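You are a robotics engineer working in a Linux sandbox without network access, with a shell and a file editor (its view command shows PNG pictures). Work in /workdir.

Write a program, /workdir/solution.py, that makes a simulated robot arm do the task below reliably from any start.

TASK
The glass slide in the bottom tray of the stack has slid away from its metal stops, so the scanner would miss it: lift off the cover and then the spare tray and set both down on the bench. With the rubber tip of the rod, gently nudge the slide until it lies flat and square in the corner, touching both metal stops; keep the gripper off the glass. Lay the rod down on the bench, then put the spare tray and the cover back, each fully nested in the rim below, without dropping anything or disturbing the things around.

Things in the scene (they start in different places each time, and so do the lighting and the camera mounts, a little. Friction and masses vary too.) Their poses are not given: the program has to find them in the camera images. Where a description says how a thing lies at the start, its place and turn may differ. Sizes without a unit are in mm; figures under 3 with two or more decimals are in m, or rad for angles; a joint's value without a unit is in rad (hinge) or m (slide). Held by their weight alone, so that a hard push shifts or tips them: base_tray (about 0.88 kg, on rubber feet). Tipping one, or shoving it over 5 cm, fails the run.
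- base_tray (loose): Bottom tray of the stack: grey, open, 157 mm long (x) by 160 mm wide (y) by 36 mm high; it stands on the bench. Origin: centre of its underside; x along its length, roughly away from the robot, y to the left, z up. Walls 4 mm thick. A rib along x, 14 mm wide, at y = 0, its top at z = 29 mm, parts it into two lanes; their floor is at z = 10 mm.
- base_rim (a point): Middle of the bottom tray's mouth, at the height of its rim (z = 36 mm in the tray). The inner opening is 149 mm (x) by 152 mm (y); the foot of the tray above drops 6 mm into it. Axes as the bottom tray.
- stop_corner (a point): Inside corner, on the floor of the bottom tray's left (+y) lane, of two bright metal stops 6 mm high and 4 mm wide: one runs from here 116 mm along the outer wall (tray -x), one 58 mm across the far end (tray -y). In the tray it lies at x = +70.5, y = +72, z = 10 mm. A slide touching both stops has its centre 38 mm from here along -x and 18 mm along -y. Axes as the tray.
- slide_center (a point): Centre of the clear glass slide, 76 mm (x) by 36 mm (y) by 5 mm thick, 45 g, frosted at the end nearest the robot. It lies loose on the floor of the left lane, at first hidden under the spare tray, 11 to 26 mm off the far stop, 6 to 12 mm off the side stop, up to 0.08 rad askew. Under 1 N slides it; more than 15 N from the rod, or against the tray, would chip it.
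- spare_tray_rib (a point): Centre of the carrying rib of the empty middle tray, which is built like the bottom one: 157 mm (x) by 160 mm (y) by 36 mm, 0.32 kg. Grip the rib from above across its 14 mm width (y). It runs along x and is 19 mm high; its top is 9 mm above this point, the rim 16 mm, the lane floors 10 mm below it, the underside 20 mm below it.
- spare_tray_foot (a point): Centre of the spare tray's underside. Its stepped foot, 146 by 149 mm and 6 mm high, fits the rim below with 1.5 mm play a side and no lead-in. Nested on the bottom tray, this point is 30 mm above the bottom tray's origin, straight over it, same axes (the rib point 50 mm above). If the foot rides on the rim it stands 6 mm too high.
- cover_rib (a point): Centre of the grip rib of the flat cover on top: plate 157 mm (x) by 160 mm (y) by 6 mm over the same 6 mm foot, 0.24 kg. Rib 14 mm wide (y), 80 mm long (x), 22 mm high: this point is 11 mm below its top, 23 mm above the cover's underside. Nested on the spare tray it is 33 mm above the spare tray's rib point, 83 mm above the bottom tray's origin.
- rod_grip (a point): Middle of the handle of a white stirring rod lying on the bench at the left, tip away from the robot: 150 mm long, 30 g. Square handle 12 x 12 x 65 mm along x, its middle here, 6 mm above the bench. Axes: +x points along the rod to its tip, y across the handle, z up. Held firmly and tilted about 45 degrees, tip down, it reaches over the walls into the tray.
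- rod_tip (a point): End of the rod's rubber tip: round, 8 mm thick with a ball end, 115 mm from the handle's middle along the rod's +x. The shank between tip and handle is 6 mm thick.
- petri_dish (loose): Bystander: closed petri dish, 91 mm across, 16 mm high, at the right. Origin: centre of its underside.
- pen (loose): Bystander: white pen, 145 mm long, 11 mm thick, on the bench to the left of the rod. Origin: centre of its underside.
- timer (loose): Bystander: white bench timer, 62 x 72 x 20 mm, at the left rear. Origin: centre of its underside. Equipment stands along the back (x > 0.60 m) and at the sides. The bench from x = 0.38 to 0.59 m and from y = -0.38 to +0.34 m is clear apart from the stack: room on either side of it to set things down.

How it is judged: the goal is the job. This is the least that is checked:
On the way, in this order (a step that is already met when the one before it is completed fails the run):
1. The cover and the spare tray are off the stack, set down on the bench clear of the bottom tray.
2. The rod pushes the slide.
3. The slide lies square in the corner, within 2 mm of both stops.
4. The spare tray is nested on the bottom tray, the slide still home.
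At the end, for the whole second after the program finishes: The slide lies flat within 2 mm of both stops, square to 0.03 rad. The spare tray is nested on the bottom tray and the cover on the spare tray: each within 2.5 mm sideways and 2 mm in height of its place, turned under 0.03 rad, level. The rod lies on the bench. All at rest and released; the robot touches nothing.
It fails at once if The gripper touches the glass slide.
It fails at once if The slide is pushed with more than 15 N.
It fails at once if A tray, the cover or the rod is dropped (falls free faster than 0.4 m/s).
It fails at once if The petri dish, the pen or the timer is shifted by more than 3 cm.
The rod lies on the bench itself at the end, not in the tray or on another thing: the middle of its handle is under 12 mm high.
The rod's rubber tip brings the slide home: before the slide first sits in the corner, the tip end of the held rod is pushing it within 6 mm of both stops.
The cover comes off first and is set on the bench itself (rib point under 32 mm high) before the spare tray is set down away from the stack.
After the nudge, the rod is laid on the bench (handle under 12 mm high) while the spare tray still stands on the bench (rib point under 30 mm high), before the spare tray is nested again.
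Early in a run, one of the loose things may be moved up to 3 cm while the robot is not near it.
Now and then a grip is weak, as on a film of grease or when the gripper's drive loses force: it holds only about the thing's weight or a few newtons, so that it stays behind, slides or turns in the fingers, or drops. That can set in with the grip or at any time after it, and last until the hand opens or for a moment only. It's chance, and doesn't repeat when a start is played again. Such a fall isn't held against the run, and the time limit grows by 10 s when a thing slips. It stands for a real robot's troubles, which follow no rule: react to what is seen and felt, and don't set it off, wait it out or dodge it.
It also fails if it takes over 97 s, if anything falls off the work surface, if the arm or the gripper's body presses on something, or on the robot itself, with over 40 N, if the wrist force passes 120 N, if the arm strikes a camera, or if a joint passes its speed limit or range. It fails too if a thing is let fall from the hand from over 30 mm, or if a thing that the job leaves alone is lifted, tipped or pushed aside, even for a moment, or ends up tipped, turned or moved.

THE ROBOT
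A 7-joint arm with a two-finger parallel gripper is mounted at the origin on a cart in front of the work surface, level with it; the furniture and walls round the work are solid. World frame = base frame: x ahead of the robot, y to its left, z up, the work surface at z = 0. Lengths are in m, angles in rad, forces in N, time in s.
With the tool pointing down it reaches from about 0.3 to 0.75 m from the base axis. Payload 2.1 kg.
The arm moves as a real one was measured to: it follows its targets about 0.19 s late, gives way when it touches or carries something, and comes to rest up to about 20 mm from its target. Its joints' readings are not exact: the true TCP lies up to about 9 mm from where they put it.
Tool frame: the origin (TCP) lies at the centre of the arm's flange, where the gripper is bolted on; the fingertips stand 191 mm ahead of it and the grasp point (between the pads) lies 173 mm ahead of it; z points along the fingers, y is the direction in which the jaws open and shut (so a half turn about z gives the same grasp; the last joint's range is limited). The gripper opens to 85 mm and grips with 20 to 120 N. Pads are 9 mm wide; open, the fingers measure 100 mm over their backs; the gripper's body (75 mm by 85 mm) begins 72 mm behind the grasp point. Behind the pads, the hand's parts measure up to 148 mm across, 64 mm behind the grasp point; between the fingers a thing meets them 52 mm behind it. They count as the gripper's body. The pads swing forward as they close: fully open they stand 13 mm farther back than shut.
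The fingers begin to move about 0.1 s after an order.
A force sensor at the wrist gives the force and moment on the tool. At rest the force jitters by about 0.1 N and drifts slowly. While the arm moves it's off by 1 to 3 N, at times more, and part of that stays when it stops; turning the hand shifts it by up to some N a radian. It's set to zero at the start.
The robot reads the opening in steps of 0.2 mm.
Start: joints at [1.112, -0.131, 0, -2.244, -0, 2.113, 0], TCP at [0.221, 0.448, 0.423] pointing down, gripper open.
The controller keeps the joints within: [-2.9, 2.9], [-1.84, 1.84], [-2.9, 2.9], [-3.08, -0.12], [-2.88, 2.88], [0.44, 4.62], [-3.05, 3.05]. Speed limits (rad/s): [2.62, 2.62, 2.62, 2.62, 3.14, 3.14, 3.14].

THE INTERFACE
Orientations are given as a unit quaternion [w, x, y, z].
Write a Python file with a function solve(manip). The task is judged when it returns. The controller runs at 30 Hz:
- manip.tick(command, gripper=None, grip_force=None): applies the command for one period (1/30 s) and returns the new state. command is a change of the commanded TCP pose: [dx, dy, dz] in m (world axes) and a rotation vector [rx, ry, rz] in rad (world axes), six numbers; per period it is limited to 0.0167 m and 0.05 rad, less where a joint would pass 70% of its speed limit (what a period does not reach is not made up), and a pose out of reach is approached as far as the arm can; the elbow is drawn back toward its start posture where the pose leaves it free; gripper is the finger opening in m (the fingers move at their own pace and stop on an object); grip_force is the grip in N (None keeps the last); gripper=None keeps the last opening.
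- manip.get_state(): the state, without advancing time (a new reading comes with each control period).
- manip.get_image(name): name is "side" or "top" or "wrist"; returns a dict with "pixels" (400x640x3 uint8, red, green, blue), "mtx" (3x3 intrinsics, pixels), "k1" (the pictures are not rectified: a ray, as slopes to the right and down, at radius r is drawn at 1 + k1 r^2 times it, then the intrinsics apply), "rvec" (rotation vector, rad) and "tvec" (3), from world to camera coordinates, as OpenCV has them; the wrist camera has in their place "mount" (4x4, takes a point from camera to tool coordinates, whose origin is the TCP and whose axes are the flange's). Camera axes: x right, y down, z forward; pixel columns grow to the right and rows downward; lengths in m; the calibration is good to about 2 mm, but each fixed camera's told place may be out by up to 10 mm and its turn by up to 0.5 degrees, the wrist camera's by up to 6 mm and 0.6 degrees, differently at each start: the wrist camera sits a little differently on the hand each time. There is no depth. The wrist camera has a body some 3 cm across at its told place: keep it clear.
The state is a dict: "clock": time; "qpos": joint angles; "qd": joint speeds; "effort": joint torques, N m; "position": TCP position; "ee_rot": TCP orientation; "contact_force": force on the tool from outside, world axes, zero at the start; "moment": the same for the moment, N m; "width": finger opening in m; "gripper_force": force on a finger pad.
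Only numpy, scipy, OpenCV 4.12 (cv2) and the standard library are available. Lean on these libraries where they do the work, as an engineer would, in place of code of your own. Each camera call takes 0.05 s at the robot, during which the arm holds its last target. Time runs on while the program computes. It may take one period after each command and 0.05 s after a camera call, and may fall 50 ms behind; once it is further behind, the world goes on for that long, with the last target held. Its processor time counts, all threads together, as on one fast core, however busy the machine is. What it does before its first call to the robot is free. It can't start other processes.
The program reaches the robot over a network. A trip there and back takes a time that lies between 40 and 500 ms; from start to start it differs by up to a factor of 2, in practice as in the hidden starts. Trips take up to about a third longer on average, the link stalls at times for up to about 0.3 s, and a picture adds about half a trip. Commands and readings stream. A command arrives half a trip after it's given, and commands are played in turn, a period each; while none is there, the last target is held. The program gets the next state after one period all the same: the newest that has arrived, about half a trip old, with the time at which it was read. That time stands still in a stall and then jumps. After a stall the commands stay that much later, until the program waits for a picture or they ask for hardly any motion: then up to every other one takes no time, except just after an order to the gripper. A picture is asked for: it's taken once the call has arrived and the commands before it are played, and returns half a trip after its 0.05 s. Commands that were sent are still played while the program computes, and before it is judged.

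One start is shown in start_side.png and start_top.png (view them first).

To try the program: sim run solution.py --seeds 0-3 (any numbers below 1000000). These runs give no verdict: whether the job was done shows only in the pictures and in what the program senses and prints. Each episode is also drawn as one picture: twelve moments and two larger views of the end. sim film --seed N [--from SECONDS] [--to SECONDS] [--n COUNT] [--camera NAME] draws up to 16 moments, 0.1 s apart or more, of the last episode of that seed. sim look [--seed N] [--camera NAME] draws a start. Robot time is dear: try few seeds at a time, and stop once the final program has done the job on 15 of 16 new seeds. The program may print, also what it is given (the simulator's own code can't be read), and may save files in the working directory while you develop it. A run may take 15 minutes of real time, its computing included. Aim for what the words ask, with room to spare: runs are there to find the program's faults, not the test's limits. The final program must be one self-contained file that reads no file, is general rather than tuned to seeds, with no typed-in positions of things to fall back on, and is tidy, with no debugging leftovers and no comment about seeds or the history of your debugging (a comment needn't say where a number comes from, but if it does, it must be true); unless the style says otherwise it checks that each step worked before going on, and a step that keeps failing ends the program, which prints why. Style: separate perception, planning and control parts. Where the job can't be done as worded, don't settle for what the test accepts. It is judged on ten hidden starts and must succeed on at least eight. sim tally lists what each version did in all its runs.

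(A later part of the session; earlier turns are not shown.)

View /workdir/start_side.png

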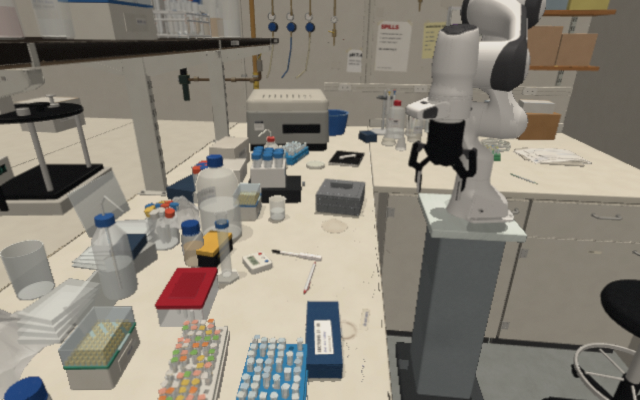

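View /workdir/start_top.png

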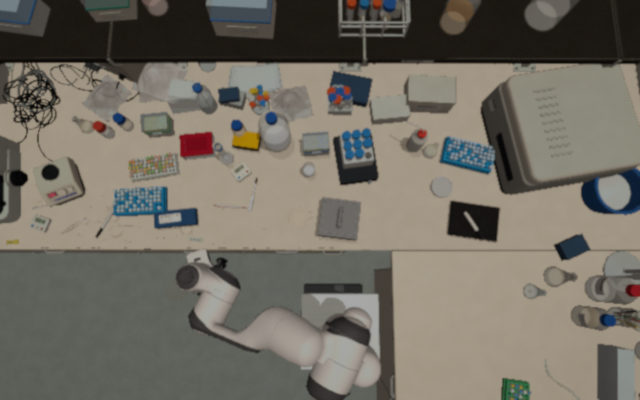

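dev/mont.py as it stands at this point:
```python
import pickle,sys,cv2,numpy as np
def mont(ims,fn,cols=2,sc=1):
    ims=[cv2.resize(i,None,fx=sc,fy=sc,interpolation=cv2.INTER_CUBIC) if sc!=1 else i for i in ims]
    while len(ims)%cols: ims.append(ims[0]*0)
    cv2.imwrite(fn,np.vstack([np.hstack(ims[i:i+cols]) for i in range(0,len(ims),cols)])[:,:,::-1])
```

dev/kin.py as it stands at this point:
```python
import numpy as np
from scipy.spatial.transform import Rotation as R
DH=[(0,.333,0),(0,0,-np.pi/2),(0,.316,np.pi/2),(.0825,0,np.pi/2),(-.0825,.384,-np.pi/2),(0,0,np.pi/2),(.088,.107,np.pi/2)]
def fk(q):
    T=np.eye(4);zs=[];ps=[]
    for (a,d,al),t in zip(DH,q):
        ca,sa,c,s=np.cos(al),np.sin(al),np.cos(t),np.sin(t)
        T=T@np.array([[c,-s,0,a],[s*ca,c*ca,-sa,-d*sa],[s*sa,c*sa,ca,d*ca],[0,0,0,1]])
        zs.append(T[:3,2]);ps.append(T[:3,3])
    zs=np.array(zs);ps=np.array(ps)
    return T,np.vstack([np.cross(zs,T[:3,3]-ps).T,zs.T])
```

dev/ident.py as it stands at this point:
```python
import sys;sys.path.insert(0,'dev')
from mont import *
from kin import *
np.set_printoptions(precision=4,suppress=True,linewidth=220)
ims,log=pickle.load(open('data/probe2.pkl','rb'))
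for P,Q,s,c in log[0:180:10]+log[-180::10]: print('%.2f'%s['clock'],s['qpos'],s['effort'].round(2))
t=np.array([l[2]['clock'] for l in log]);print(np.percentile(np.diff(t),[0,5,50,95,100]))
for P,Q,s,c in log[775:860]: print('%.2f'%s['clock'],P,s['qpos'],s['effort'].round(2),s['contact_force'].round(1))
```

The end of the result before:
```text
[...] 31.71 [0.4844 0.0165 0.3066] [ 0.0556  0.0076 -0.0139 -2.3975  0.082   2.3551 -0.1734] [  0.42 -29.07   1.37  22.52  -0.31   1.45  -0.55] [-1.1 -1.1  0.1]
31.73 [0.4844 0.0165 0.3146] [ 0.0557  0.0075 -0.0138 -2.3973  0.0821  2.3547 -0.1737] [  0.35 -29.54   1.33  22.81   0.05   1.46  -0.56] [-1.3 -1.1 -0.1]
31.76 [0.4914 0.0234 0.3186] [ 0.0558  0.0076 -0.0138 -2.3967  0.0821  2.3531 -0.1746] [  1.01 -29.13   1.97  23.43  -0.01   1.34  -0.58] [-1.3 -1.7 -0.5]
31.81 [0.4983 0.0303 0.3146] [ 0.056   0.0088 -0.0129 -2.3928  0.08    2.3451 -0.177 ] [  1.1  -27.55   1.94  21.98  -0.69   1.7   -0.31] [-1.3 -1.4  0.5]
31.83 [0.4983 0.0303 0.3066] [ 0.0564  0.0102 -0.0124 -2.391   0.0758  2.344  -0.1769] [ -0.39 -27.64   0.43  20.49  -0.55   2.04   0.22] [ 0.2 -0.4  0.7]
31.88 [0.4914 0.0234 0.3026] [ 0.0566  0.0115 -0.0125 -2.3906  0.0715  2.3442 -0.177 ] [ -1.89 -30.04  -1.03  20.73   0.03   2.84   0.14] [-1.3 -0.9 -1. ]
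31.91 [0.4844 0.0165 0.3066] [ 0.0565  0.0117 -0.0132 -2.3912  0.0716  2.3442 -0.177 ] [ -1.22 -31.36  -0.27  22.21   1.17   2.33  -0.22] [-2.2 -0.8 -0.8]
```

```bash
cd /workdir; cat > dev/ident.py <<'E'
import sys;sys.path.insert(0,'dev')
from mont import *
from kin import *
from scipy.optimize import least_squares
np.set_printoptions(precision=4,suppress=True,linewidth=220)
ims,log=pickle.load(open('data/probe2.pkl','rb'))
q0=np.array([1.112,-0.131,0,-2.244,0,2.113,0])
def ik(k,start):
    q=start.copy();out=[]
    T0,_=fk(q);P=T0[:3,3].copy();Q=R.from_matrix(T0[:3,:3])
    for _,_,s,c in log:
        P=P+c[:3];Q=R.from_rotvec(c[3:])*Q
        for it in range(2):
            T,J=fk(q);e=np.r_[P-T[:3,3],(Q*R.from_matrix(T[:3,:3]).inv()).as_rotvec()]
            Ji=np.linalg.pinv(J);dq=Ji@e
            if it==0: dq+=(np.eye(7)-Ji@J)@np.array([0,0,-k*q[2],0,0,0,0])
            q=q+dq
        out.append(q)
    return np.array(out)
Qm=np.array([l[2]['qpos'] for l in log]);E=np.array([l[2]['effort'] for l in log]);V=np.array([l[2]['qd'] for l in log])
for k in [.015,.02,.025]:
    qc=ik(k,q0);print(k,[(qc[i]-Qm[i])[2].round(4) for i in [100,120,140,160,-80,-60,-40,-20,-1]])
qc=ik(.02,q0)
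np.save('data/qc.npy',qc)
idx=[im['k']-1 for im in ims]
for i in idx: print((qc[i]-Qm[i])*1e3,E[i].round(2))
E
python3 dev/ident.py
```

```text
0.015 [np.float64(-0.0213), np.float64(-0.0382), np.float64(-0.0466), np.float64(-0.0504), np.float64(0.0351), np.float64(0.0273), np.float64(0.0352), np.float64(0.037), np.float64(0.037)]
0.02 [np.float64(0.0265), np.float64(0.0158), np.float64(0.0104), np.float64(0.0073), np.float64(0.0036), np.float64(-0.0068), np.float64(-0.0), np.float64(0.002), np.float64(0.0029)]
0.025 [np.float64(0.0676), np.float64(0.06), np.float64(0.0549), np.float64(0.0502), np.float64(-0.0222), np.float64(-0.0337), np.float64(-0.0264), np.float64(-0.023), np.float64(-0.0203)]
[-10.4345  13.036    6.9676  19.1403  18.0457   2.9866 -30.0114] [ -1.4  -25.08   1.76  22.73   1.24   2.95  -0.53]
[ -6.1622   9.217    1.5629  18.8415 -16.9718  -1.6734 -16.5585] [ -1.41 -27.12   1.46  22.25  -0.41   2.74  -0.53]
[ -5.6977 -17.838    6.5116  10.7035   8.0478 -38.36    21.6148] [ -1.39 -28.98   1.4   22.47   1.24   1.51   0.54]
[ -9.6213   7.2762   5.7701  27.2548 -16.6985 -36.7124 -16.6515] [ -1.2  -27.55   1.11  23.01  -0.39   1.51  -0.54]
[ -8.0783 -24.2779   6.6436 -14.8135 -19.6753  10.7252  -4.2271] [ -0.89 -28.27   1.35  20.63  -0.41   2.93  -0.32]
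[-11.2996 -11.7061   1.6485  12.43    17.849  -35.8329 -32.1718] [ -1.41 -27.75   0.09  22.88   1.26   1.57  -0.53]
[-19.7445  -6.8162  20.6179  -2.0601 -19.6662  10.8028  32.0369] [ -1.31 -28.41   1.17  21.33  -0.12   2.98   0.54]
[  1.8387 -19.6562   3.2392  -1.2041 -26.2231 -28.2375  36.6043] [  0.03 -27.29   0.53  21.75  -0.37   1.59   0.54]
[-16.48    -3.9702  13.0499  -3.1085  20.2565  13.8856 -31.7197] [ -0.81 -27.02   0.56  21.38   1.21   3.09  -0.54]
[-11.6722 -27.3904  11.8223  -8.1022 -25.1511 -25.7121  32.6736] [ -0.9  -26.27   0.31  21.23  -0.37   1.51   0.55]
[-19.5544  -2.7208  16.233   -3.4812  21.1777  15.0265 -32.0304] [ -0.86 -25.38   0.69  21.22   1.22   3.09  -0.54]
[-17.5442  -1.0455  18.9984   0.4165 -15.374   12.8849 -13.0151] [ -0.24 -26.29   1.39  21.12  -0.45   3.08  -0.54]
[ -1.0859 -27.4828   4.7429  -4.2429 -25.6956 -30.8859  31.3147] [ -0.07 -27.35   0.39  21.03  -0.43   1.59   0.43]
[  9.3526  -3.903   -9.4869  21.0086  19.4953 -38.1813 -29.4181] [  0.48 -26.62  -0.29  22.61   1.22   1.61  -0.52]
[-16.3313   9.1959  12.922   30.0821  14.7865 -37.0882  -7.8722] [ -1.05 -27.58   0.28  23.25   1.24   1.66  -0.  ]
[-12.1486 -21.9472  12.0137  -7.6515   4.299   -4.2685 -13.1968] [ -0.04 -27.43   0.36  21.75   0.53   2.64  -0.32]
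[-13.3839  -6.6994  13.4695   6.1028  -0.8842 -11.5871  -1.1448] [ -0.39 -30.28   0.64  21.6    0.48   2.16  -0.08]
[-14.9439 -14.0074  16.1587   0.8546  -3.8201 -10.7835  12.025 ] [ -0.31 -25.25   0.35  22.16   0.38   2.34   0.21]
[-11.6414  -1.3079  12.2264  10.2587  -1.2842 -10.4837  -3.6871] [ -0.24 -28.31   0.61  21.9    0.41   2.41  -0.13]
[ -3.7068 -31.3609   2.9046 -23.229   -2.0918  18.9182 -19.9122] [  0.49 -31.88  -0.18  21.41   0.29   3.23  -0.52]
```

```bash
cd /workdir; cat > dev/ident2.py <<'E'
import sys;sys.path.insert(0,'dev')
from mont import *
from kin import *
from scipy.optimize import least_squares
np.set_printoptions(precision=3,suppress=True,linewidth=220)
def frames(q):
    T=np.eye(4);o=[]
    for (a,d,al),t in zip(DH,q):
        ca,sa,c,s=np.cos(al),np.sin(al),np.cos(t),np.sin(t)
        T=T@np.array([[c,-s,0,a],[s*ca,c*ca,-sa,-d*sa],[s*sa,c*sa,ca,d*ca],[0,0,0,1]]);o.append(T)
    return o
def greg(q):
    F=frames(q);Y=np.zeros((7,28));g=np.array([0,0,9.81])
    for l in range(7):
        for j in range(l+1):
            z=F[j][:3,2];w=np.cross(g,z)
            Y[j,4*l]=w@(F[l][:3,3]-F[j][:3,3]);Y[j,4*l+1:4*l+4]=w@F[l][:3,:3]
    return Y
S=[]
for f in ['probe1','probe2']:
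    ims,log=pickle.load(open(f'data/{f}.pkl','rb'))
    for i in range(20,len(log),3):
        if np.abs(log[i][0]-log[i-18][0]).max()+np.abs(log[i][0]-log[i-9][0]).max()<1e-9 and np.abs(log[i][1]-log[i-18][1]).max()<1e-9:
            s=log[i][2];T,J=fk(s['qpos'])
            e=np.r_[log[i][0]-T[:3,3],(R.from_quat(log[i][1])*R.from_matrix(T[:3,:3]).inv()).as_rotvec()]
            n=np.linalg.svd(J)[2][-1]
            S.append((J,np.linalg.pinv(J)@e,n,greg(s['qpos']),s['effort'],s['qd'],s['qpos']))
print(len(S))
def res(p,full=False):
    A=[];b=[]
    for J,dq,n,Y,E,V,q in S:
        K=np.diag(p[:7])+J.T@np.diag([p[7]]*3+[p[8]]*3)@J
        u=K@n;u/=np.linalg.norm(u);Pj=np.eye(7)-np.outer(u,u)
        A.append(Pj@np.hstack([Y,np.eye(7)]));b.append(Pj@(E-K@dq))
    A=np.vstack(A);b=np.hstack(b)
    x=np.linalg.lstsq(A,b,rcond=1e-4)[0]
    r=A@x-b
    return (r,x) if full else r
if __name__=='__main__':
  for p0 in [[40,30,50,25,35,25,10,750,15],[40,30,50,25,35,25,10,400,15]]:
    r,x=res(np.array(p0,float),True);print(r.reshape(-1,7).std(0),x[-7:])
  o=least_squares(lambda p:res(np.r_[40,p]),p0[1:]);print(o.x);r,x=res(np.r_[40,o.x],True);print(r.reshape(-1,7).std(0),x)
E
python3 dev/ident2.py
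```

```text
155
[0.232 0.274 0.186 0.414 0.058 0.137 0.018] [ 0.229 15.06   0.09  -9.516 -0.197 22.802 -0.019]
[0.036 0.044 0.028 0.06  0.048 0.047 0.018] [ 0.192  0.804 -0.253 -1.412 -0.137  2.089 -0.019]
[ 30.593  52.378  22.873  32.876  23.868   9.601 406.59   15.24 ]
[0.035 0.044 0.027 0.049 0.039 0.035 0.017] [ 0.     0.    -0.    -0.    -0.     0.221 -1.269  0.     0.401  0.334  0.002  1.269  0.429 -0.482  0.745 -0.002  0.755 -0.074  0.052  0.745  0.755  0.007 -0.052 -0.052  0.761  0.019  0.013  0.052  0.309  0.692 -0.451
 -0.961 -0.085  1.565 -0.02 ]
```

```bash
cd /workdir; python3 -c "
import sys;sys.path.insert(0,'dev')
from mont import *
ims,log=pickle.load(open('data/probe2.pkl','rb'))
mont([i['pixels'] for i in [ims[0],ims[3],ims[9],ims[-1]]],'pics/a.png')
mont([ims[3]['pixels'][60:340,120:480]],'pics/b.png',1,4)
print(ims[0]['mount'],ims[0]['mtx'],ims[0]['k1'])
"
```

View /workdir/pics/a.png

View /workdir/pics/b.png

```text
[[ 5.49794044e-05  9.58523038e-01  2.85015056e-01 -8.11262998e-02]
 [-9.99999657e-01 -1.82967438e-04  8.08230600e-04 -2.49733766e-02]
 [ 8.26856125e-04 -2.85015003e-01  9.58522699e-01  1.87654935e-02]
 [ 0.00000000e+00  0.00000000e+00  0.00000000e+00  1.00000000e+00]] [[312.56018537   0.         314.87019833]
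 [  0.         312.56018537 197.55962505]
 [  0.           0.           1.        ]] -0.01151413660022976
```

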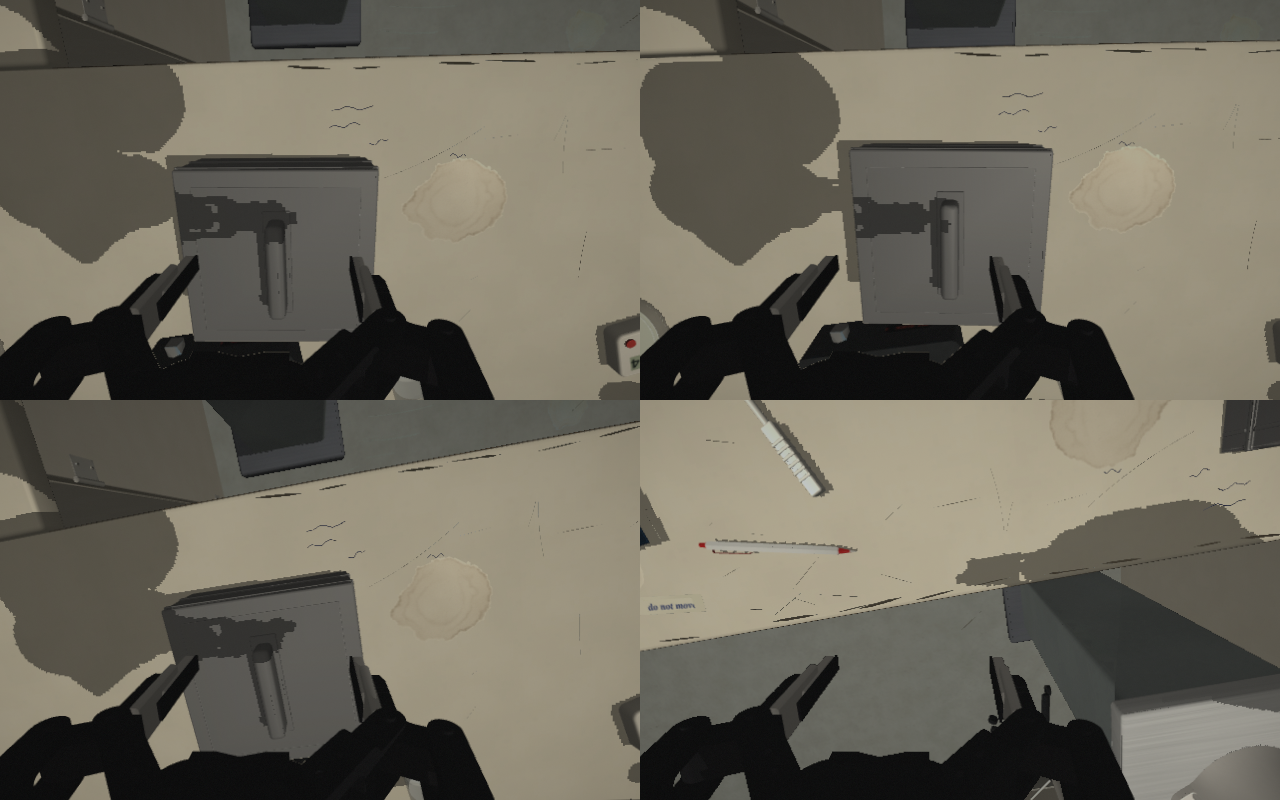

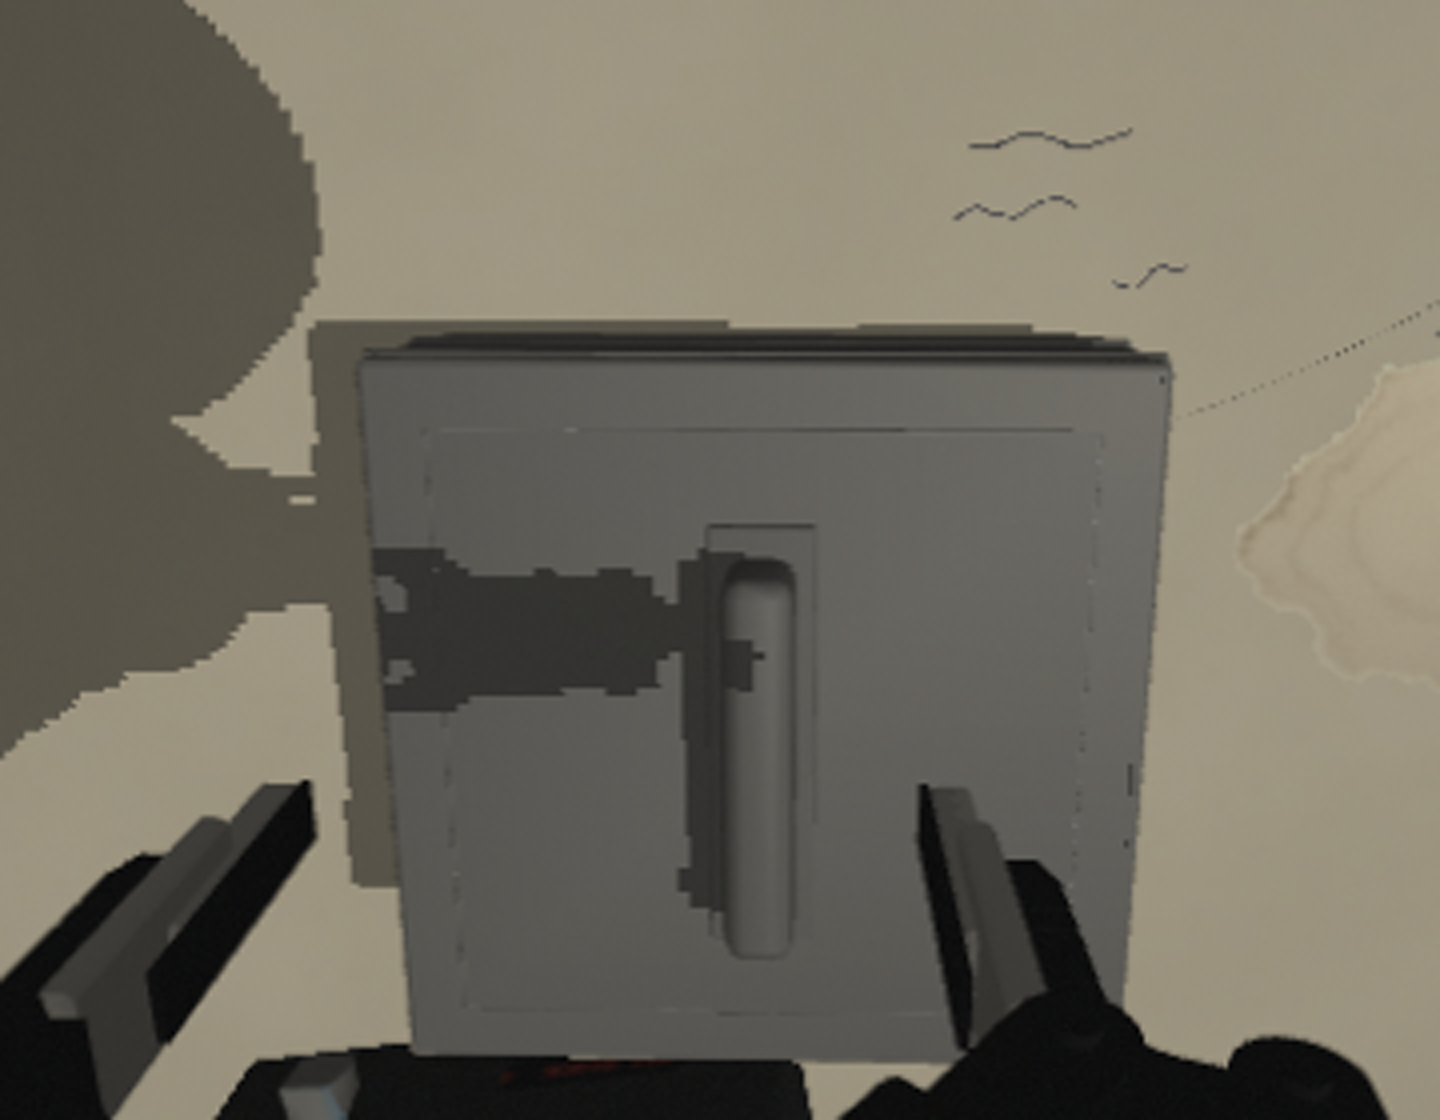

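```bash
cd /workdir; cat > dev/vis0.py <<'E'
import sys;sys.path.insert(0,'dev')
from mont import *
from kin import *
from scipy.optimize import least_squares
from scipy.ndimage import map_coordinates
np.set_printoptions(precision=2,suppress=True,linewidth=220)
def TT(p,r=(0,0,0)):
    T=np.eye(4);T[:3,3]=p;T[:3,:3]=R.from_rotvec(r).as_matrix();return T
def proj(im,Tco,X):
    c=X@Tco[:3,:3].T+Tco[:3,3];n=c[:,:2]/c[:,2:];n=n*(1+im['k1']*(n**2).sum(1,keepdims=True))
    return n*im['mtx'][0,0]+im['mtx'][:2,2]
ims,log=pickle.load(open('data/probe2.pkl','rb'));ims=ims[:-1]
C=np.array([[-.0785,-.08,0],[.0785,-.08,0],[.0785,.08,0],[-.0785,.08,0]])
u=np.linspace(.06,.94,40)[:,None]
X=np.vstack([C[i]*(1-u)+C[(i+1)%4]*u for i in range(4)]);Dn=np.vstack([np.tile(C[(i+1)%4]-C[i],(40,1)) for i in range(4)])
def meas(im,Tco,r):
    g=im['pixels'].astype(float).mean(2);p=proj(im,Tco,X);t=proj(im,Tco,X+Dn*.01)-p;t/=np.linalg.norm(t,axis=1,keepdims=True);n=np.c_[-t[:,1],t[:,0]]
    n*=np.sign(((p-p.mean(0))*n).sum(1))[:,None]
    s=np.arange(-r,r+.01,.25);P=p[:,None]+s[None,:,None]*n[:,None]
    v=map_coordinates(g,[P[...,1],P[...,0]],order=1,mode='nearest');d=v[:,4:]-v[:,:-4];d[120:]*=-1
    k=d.argmax(1);ok=(d.max(1)>8)&(v.min(1)>25)
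    return p+s[2:-2][k][:,None]*n,n,ok
Tw=[fk(im['state']['qpos'])[0] for im in ims];M=ims[0]['mount']
# initial guess from the first picture
Tco=np.linalg.inv(Tw[0]@M);pix=np.array([[173,170],[193,341],[372,342],[378,169.]])
o=least_squares(lambda x:(proj(ims[0],Tco@TT([x[0],x[1],.072],[0,0,x[2]]),C)-pix).ravel(),[.47,0,0]);print(o.x*1e3,o.fun)
O=TT([o.x[0],o.x[1],.072],[0,0,o.x[2]])
Ms=[];Ts=[]
for im,T in zip(ims,Tw):
    Tco=np.linalg.inv(T@M)@O
    for r in [7,4,2]:
        q,n,ok=meas(im,Tco,r)
        o=least_squares(lambda x:((proj(im,Tco@TT(x[:3],x[3:]),X)-q)*n).sum(1)[ok],np.zeros(6),loss='cauchy',f_scale=.5);Tco=Tco@TT(o.x[:3],o.x[3:])
    W=T@M@Tco;print(W[:3,3]*1e3,R.from_matrix(W[:3,:3]).as_rotvec()*1e3,np.median(np.abs(o.fun)).round(2),ok.sum());Ms.append((q,n,ok))
def rs(x,i):
    q,n,ok=Ms[i];return ((proj(ims[i],np.linalg.inv(Tw[i]@M@TT(x[:3],x[3:6]))@O@TT(x[6:9],x[9:12]),X)-q)*n).sum(1)[ok]
o=least_squares(lambda x:np.r_[np.hstack([rs(x,i) for i in range(len(ims))]),x[:3]/.004,x[3:6]/.007],np.zeros(12),loss='cauchy',f_scale=.5);x=o.x;print(x*1e3)
for i in range(len(ims)):
    o=least_squares(lambda d:rs(x+np.r_[[0]*6,d[:3],0,0,d[3]],i),np.zeros(4),loss='cauchy',f_scale=.5);print(o.x*1e3,np.median(np.abs(o.fun)).round(2))
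E
python3 dev/vis0.py
cat > dev/ident3.py <<'E'
from ident2 import *
p=np.array([40,30,50,25,35,25,10,400,15.])
r,x=res(p,True)
for f in ['probe1','probe2']:
  ims,log=pickle.load(open(f'data/{f}.pkl','rb'))
  if f=='probe2': log=log[:760]+log[-230:]
  Q=np.array([l[2]['qpos'] for l in log]);E=np.array([l[2]['effort'] for l in log]);V=np.array([l[2]['qd'] for l in log])
  tau=E-np.array([greg(q)@x[:28]+x[28:] for q in Q])
  for j in range(7):
    b=[-2,-.3,-.1,-.03,-.01,-.003,.003,.01,.03,.1,.3,2]
    print(j+1,' '.join('%5.2f(%.2f)'%(np.median(tau[m,j]),tau[m,j].std()) if (m:=(V[:,j]>b[k])&(V[:,j]<b[k+1])).sum()>2 else '           ' for k in range(len(b)-1)))
E
python3 dev/ident3.py
```

```text
[509.12  -7.59  -7.79] [ 0.11  1.61  2.87 -2.59 -2.87 -2.86 -0.03  1.87]
[504.62  -8.47  77.59] [ 42.76 -19.9   -3.47] 0.12 92
[504.34  -6.49  74.57] [-19.86  -4.38  -9.14] 0.24 89
[505.59  -8.44  77.64] [ 15.06 -16.38  -4.86] 0.24 99
[505.    -9.37  76.14] [ 36.65 -16.64  -2.28] 0.24 110
[504.5   -6.88  75.4 ] [ -3.02 -15.45  -6.06] 0.23 90
[505.25  -8.21  76.16] [ -4.63 -37.49  -9.92] 0.25 107
[504.98  -8.81  77.  ] [ 32.74 -17.83  -3.47] 0.26 102
[505.43  -8.11  77.73] [ 14.28 -19.88  -4.79] 0.22 115
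[504.85  -8.12  76.85] [ 23.57 -25.16  -1.77] 0.25 105
[505.27  -7.77  75.93] [-13.54 -10.86  -8.53] 0.24 88
[504.67  -9.35  77.22] [ 34.19 -19.43  -2.76] 0.23 111
[504.37  -7.76  76.56] [ 29.01 -29.23   0.76] 0.26 95
[505.02  -5.74  76.68] [-49.66 -54.88 -15.84] 0.23 97
[505.2   -5.48  76.94] [-66.73 -58.7  -17.96] 0.24 123
[505.17  -8.27  76.36] [ 24.88 -18.99  -4.91] 0.24 103
[505.34  -6.13  77.45] [-86.29 -68.26 -19.47] 0.26 124
[505.4   -7.45  76.36] [ 18.64 -15.77  -5.96] 0.25 117
[504.94  -7.57  78.64] [ 16.71 -18.72  -4.24] 0.22 122
[505.2   -7.33  76.98] [ 16.38 -20.19  -4.72] 0.24 128
[ -2.88  -1.67   0.31   7.8    8.34  17.7   -7.86  -1.75   2.35  18.06 -21.9  -12.2 ]
[-0.09 -0.01 -0.08 -1.56] 0.24
[ 0.07 -0.16 -0.51  0.67] 0.28
[0.17 0.22 0.51 2.5 ] 0.23
[ 0.4  -0.64 -0.21  0.58] 0.21
[-0.12  0.02 -0.24  1.5 ] 0.22
[-0.15 -0.48 -0.3  -3.19] 0.24
[ 0.09 -0.14 -0.11  1.9 ] 0.29
[0.1  0.24 0.68 0.52] 0.24
[-0.05  0.14  0.21  1.15] 0.25
[-0.32  0.27  0.94  1.49] 0.22
[-0.05 -0.11 -0.19  0.53] 0.26
[-0.23  0.34 -0.3   3.46] 0.31
[-0.47 -0.17  1.17 -2.23] 0.24
[-0.22  0.16  0.48 -2.16] 0.28
[ 0.35 -0.1  -0.21 -1.53] 0.2
[-0.28  0.14  0.26 -1.08] 0.27
[ 0.28 -0.24 -0.8  -0.92] 0.35
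[-0.5   0.72  0.95  0.9 ] 0.23
[0.24 0.13 0.04 0.25] 0.25
155
1             -1.26(0.51) -1.59(0.25) -1.59(0.12) -1.59(0.11) -1.59(0.37)                                                            
2 -1.94(0.73) -1.35(0.96) -1.16(0.97) -1.35(0.85) -1.37(0.59) -1.33(0.57)  0.41(0.28)  0.32(0.69)  0.20(0.84)  0.13(1.10)  0.01(0.74)
3              0.22(0.38)  0.59(0.68)  0.73(0.75) -0.36(0.63)  1.63(0.57)  1.64(0.11)  1.65(0.11)  1.67(0.10)                        
4             -0.25(0.35) -0.37(0.52) -0.21(0.37) -0.25(0.24) -0.03(0.81)  1.45(0.16)  1.74(0.17)  1.70(0.12)  1.69(0.04)            
5             -0.86(0.00) -0.88(0.01) -0.88(0.00)              0.51(0.45)  0.71(0.00)  0.71(0.01)  0.71(0.00)                        
6             -0.88(0.01) -0.88(0.01) -0.89(0.01) -0.87(0.01)  0.49(0.40)  0.59(0.04)  0.59(0.03)  0.58(0.04)  0.61(0.04)  0.60(0.03)
7 -0.54(0.02) -0.51(0.03) -0.51(0.03) -0.52(0.01) -0.52(0.00) -0.33(0.30)  0.55(0.00)  0.55(0.02)  0.55(0.02)  0.53(0.02)  0.50(0.01)
1 -1.19(0.31) -1.58(0.52) -1.59(0.37) -1.57(0.45) -1.59(0.29) -0.94(0.63)  0.27(0.39)  0.30(0.48)  0.30(0.48)  0.30(0.88) -0.11(0.33)
2             -2.02(0.80) -2.31(0.80) -2.47(0.65) -1.93(0.63) -0.71(0.94)  0.32(0.39) -0.02(0.56)  0.54(0.69)  0.29(0.64)            
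3              0.21(0.62)  0.05(0.45)  0.04(0.43)  0.09(0.44)  0.89(0.52)  1.62(0.31)  1.61(0.58)  1.65(0.57)  1.64(0.66)            
4 -0.36(0.05) -0.17(0.54) -0.30(0.48) -0.28(0.44) -0.34(0.39)  0.40(0.66)  1.57(0.22)  1.63(0.40)  1.68(0.45)  1.42(0.49)            
5 -0.85(0.03) -0.93(0.07) -0.93(0.07) -0.92(0.31) -0.94(0.27) -0.47(0.61)  0.72(0.24)  0.72(0.08)  0.68(0.05)  0.65(0.11)  0.65(0.08)
6 -0.82(0.04) -0.87(0.06) -0.92(0.06) -0.91(0.31) -0.87(0.27)  0.32(0.67)  0.55(0.25)  0.59(0.33)  0.59(0.16)  0.53(0.04)  0.49(0.04)
7 -0.46(0.07) -0.49(0.06) -0.50(0.03) -0.52(0.02) -0.52(0.01) -0.31(0.37)  0.56(0.02)  0.55(0.03)  0.52(0.04)  0.53(0.06)  0.52(0.09)
```

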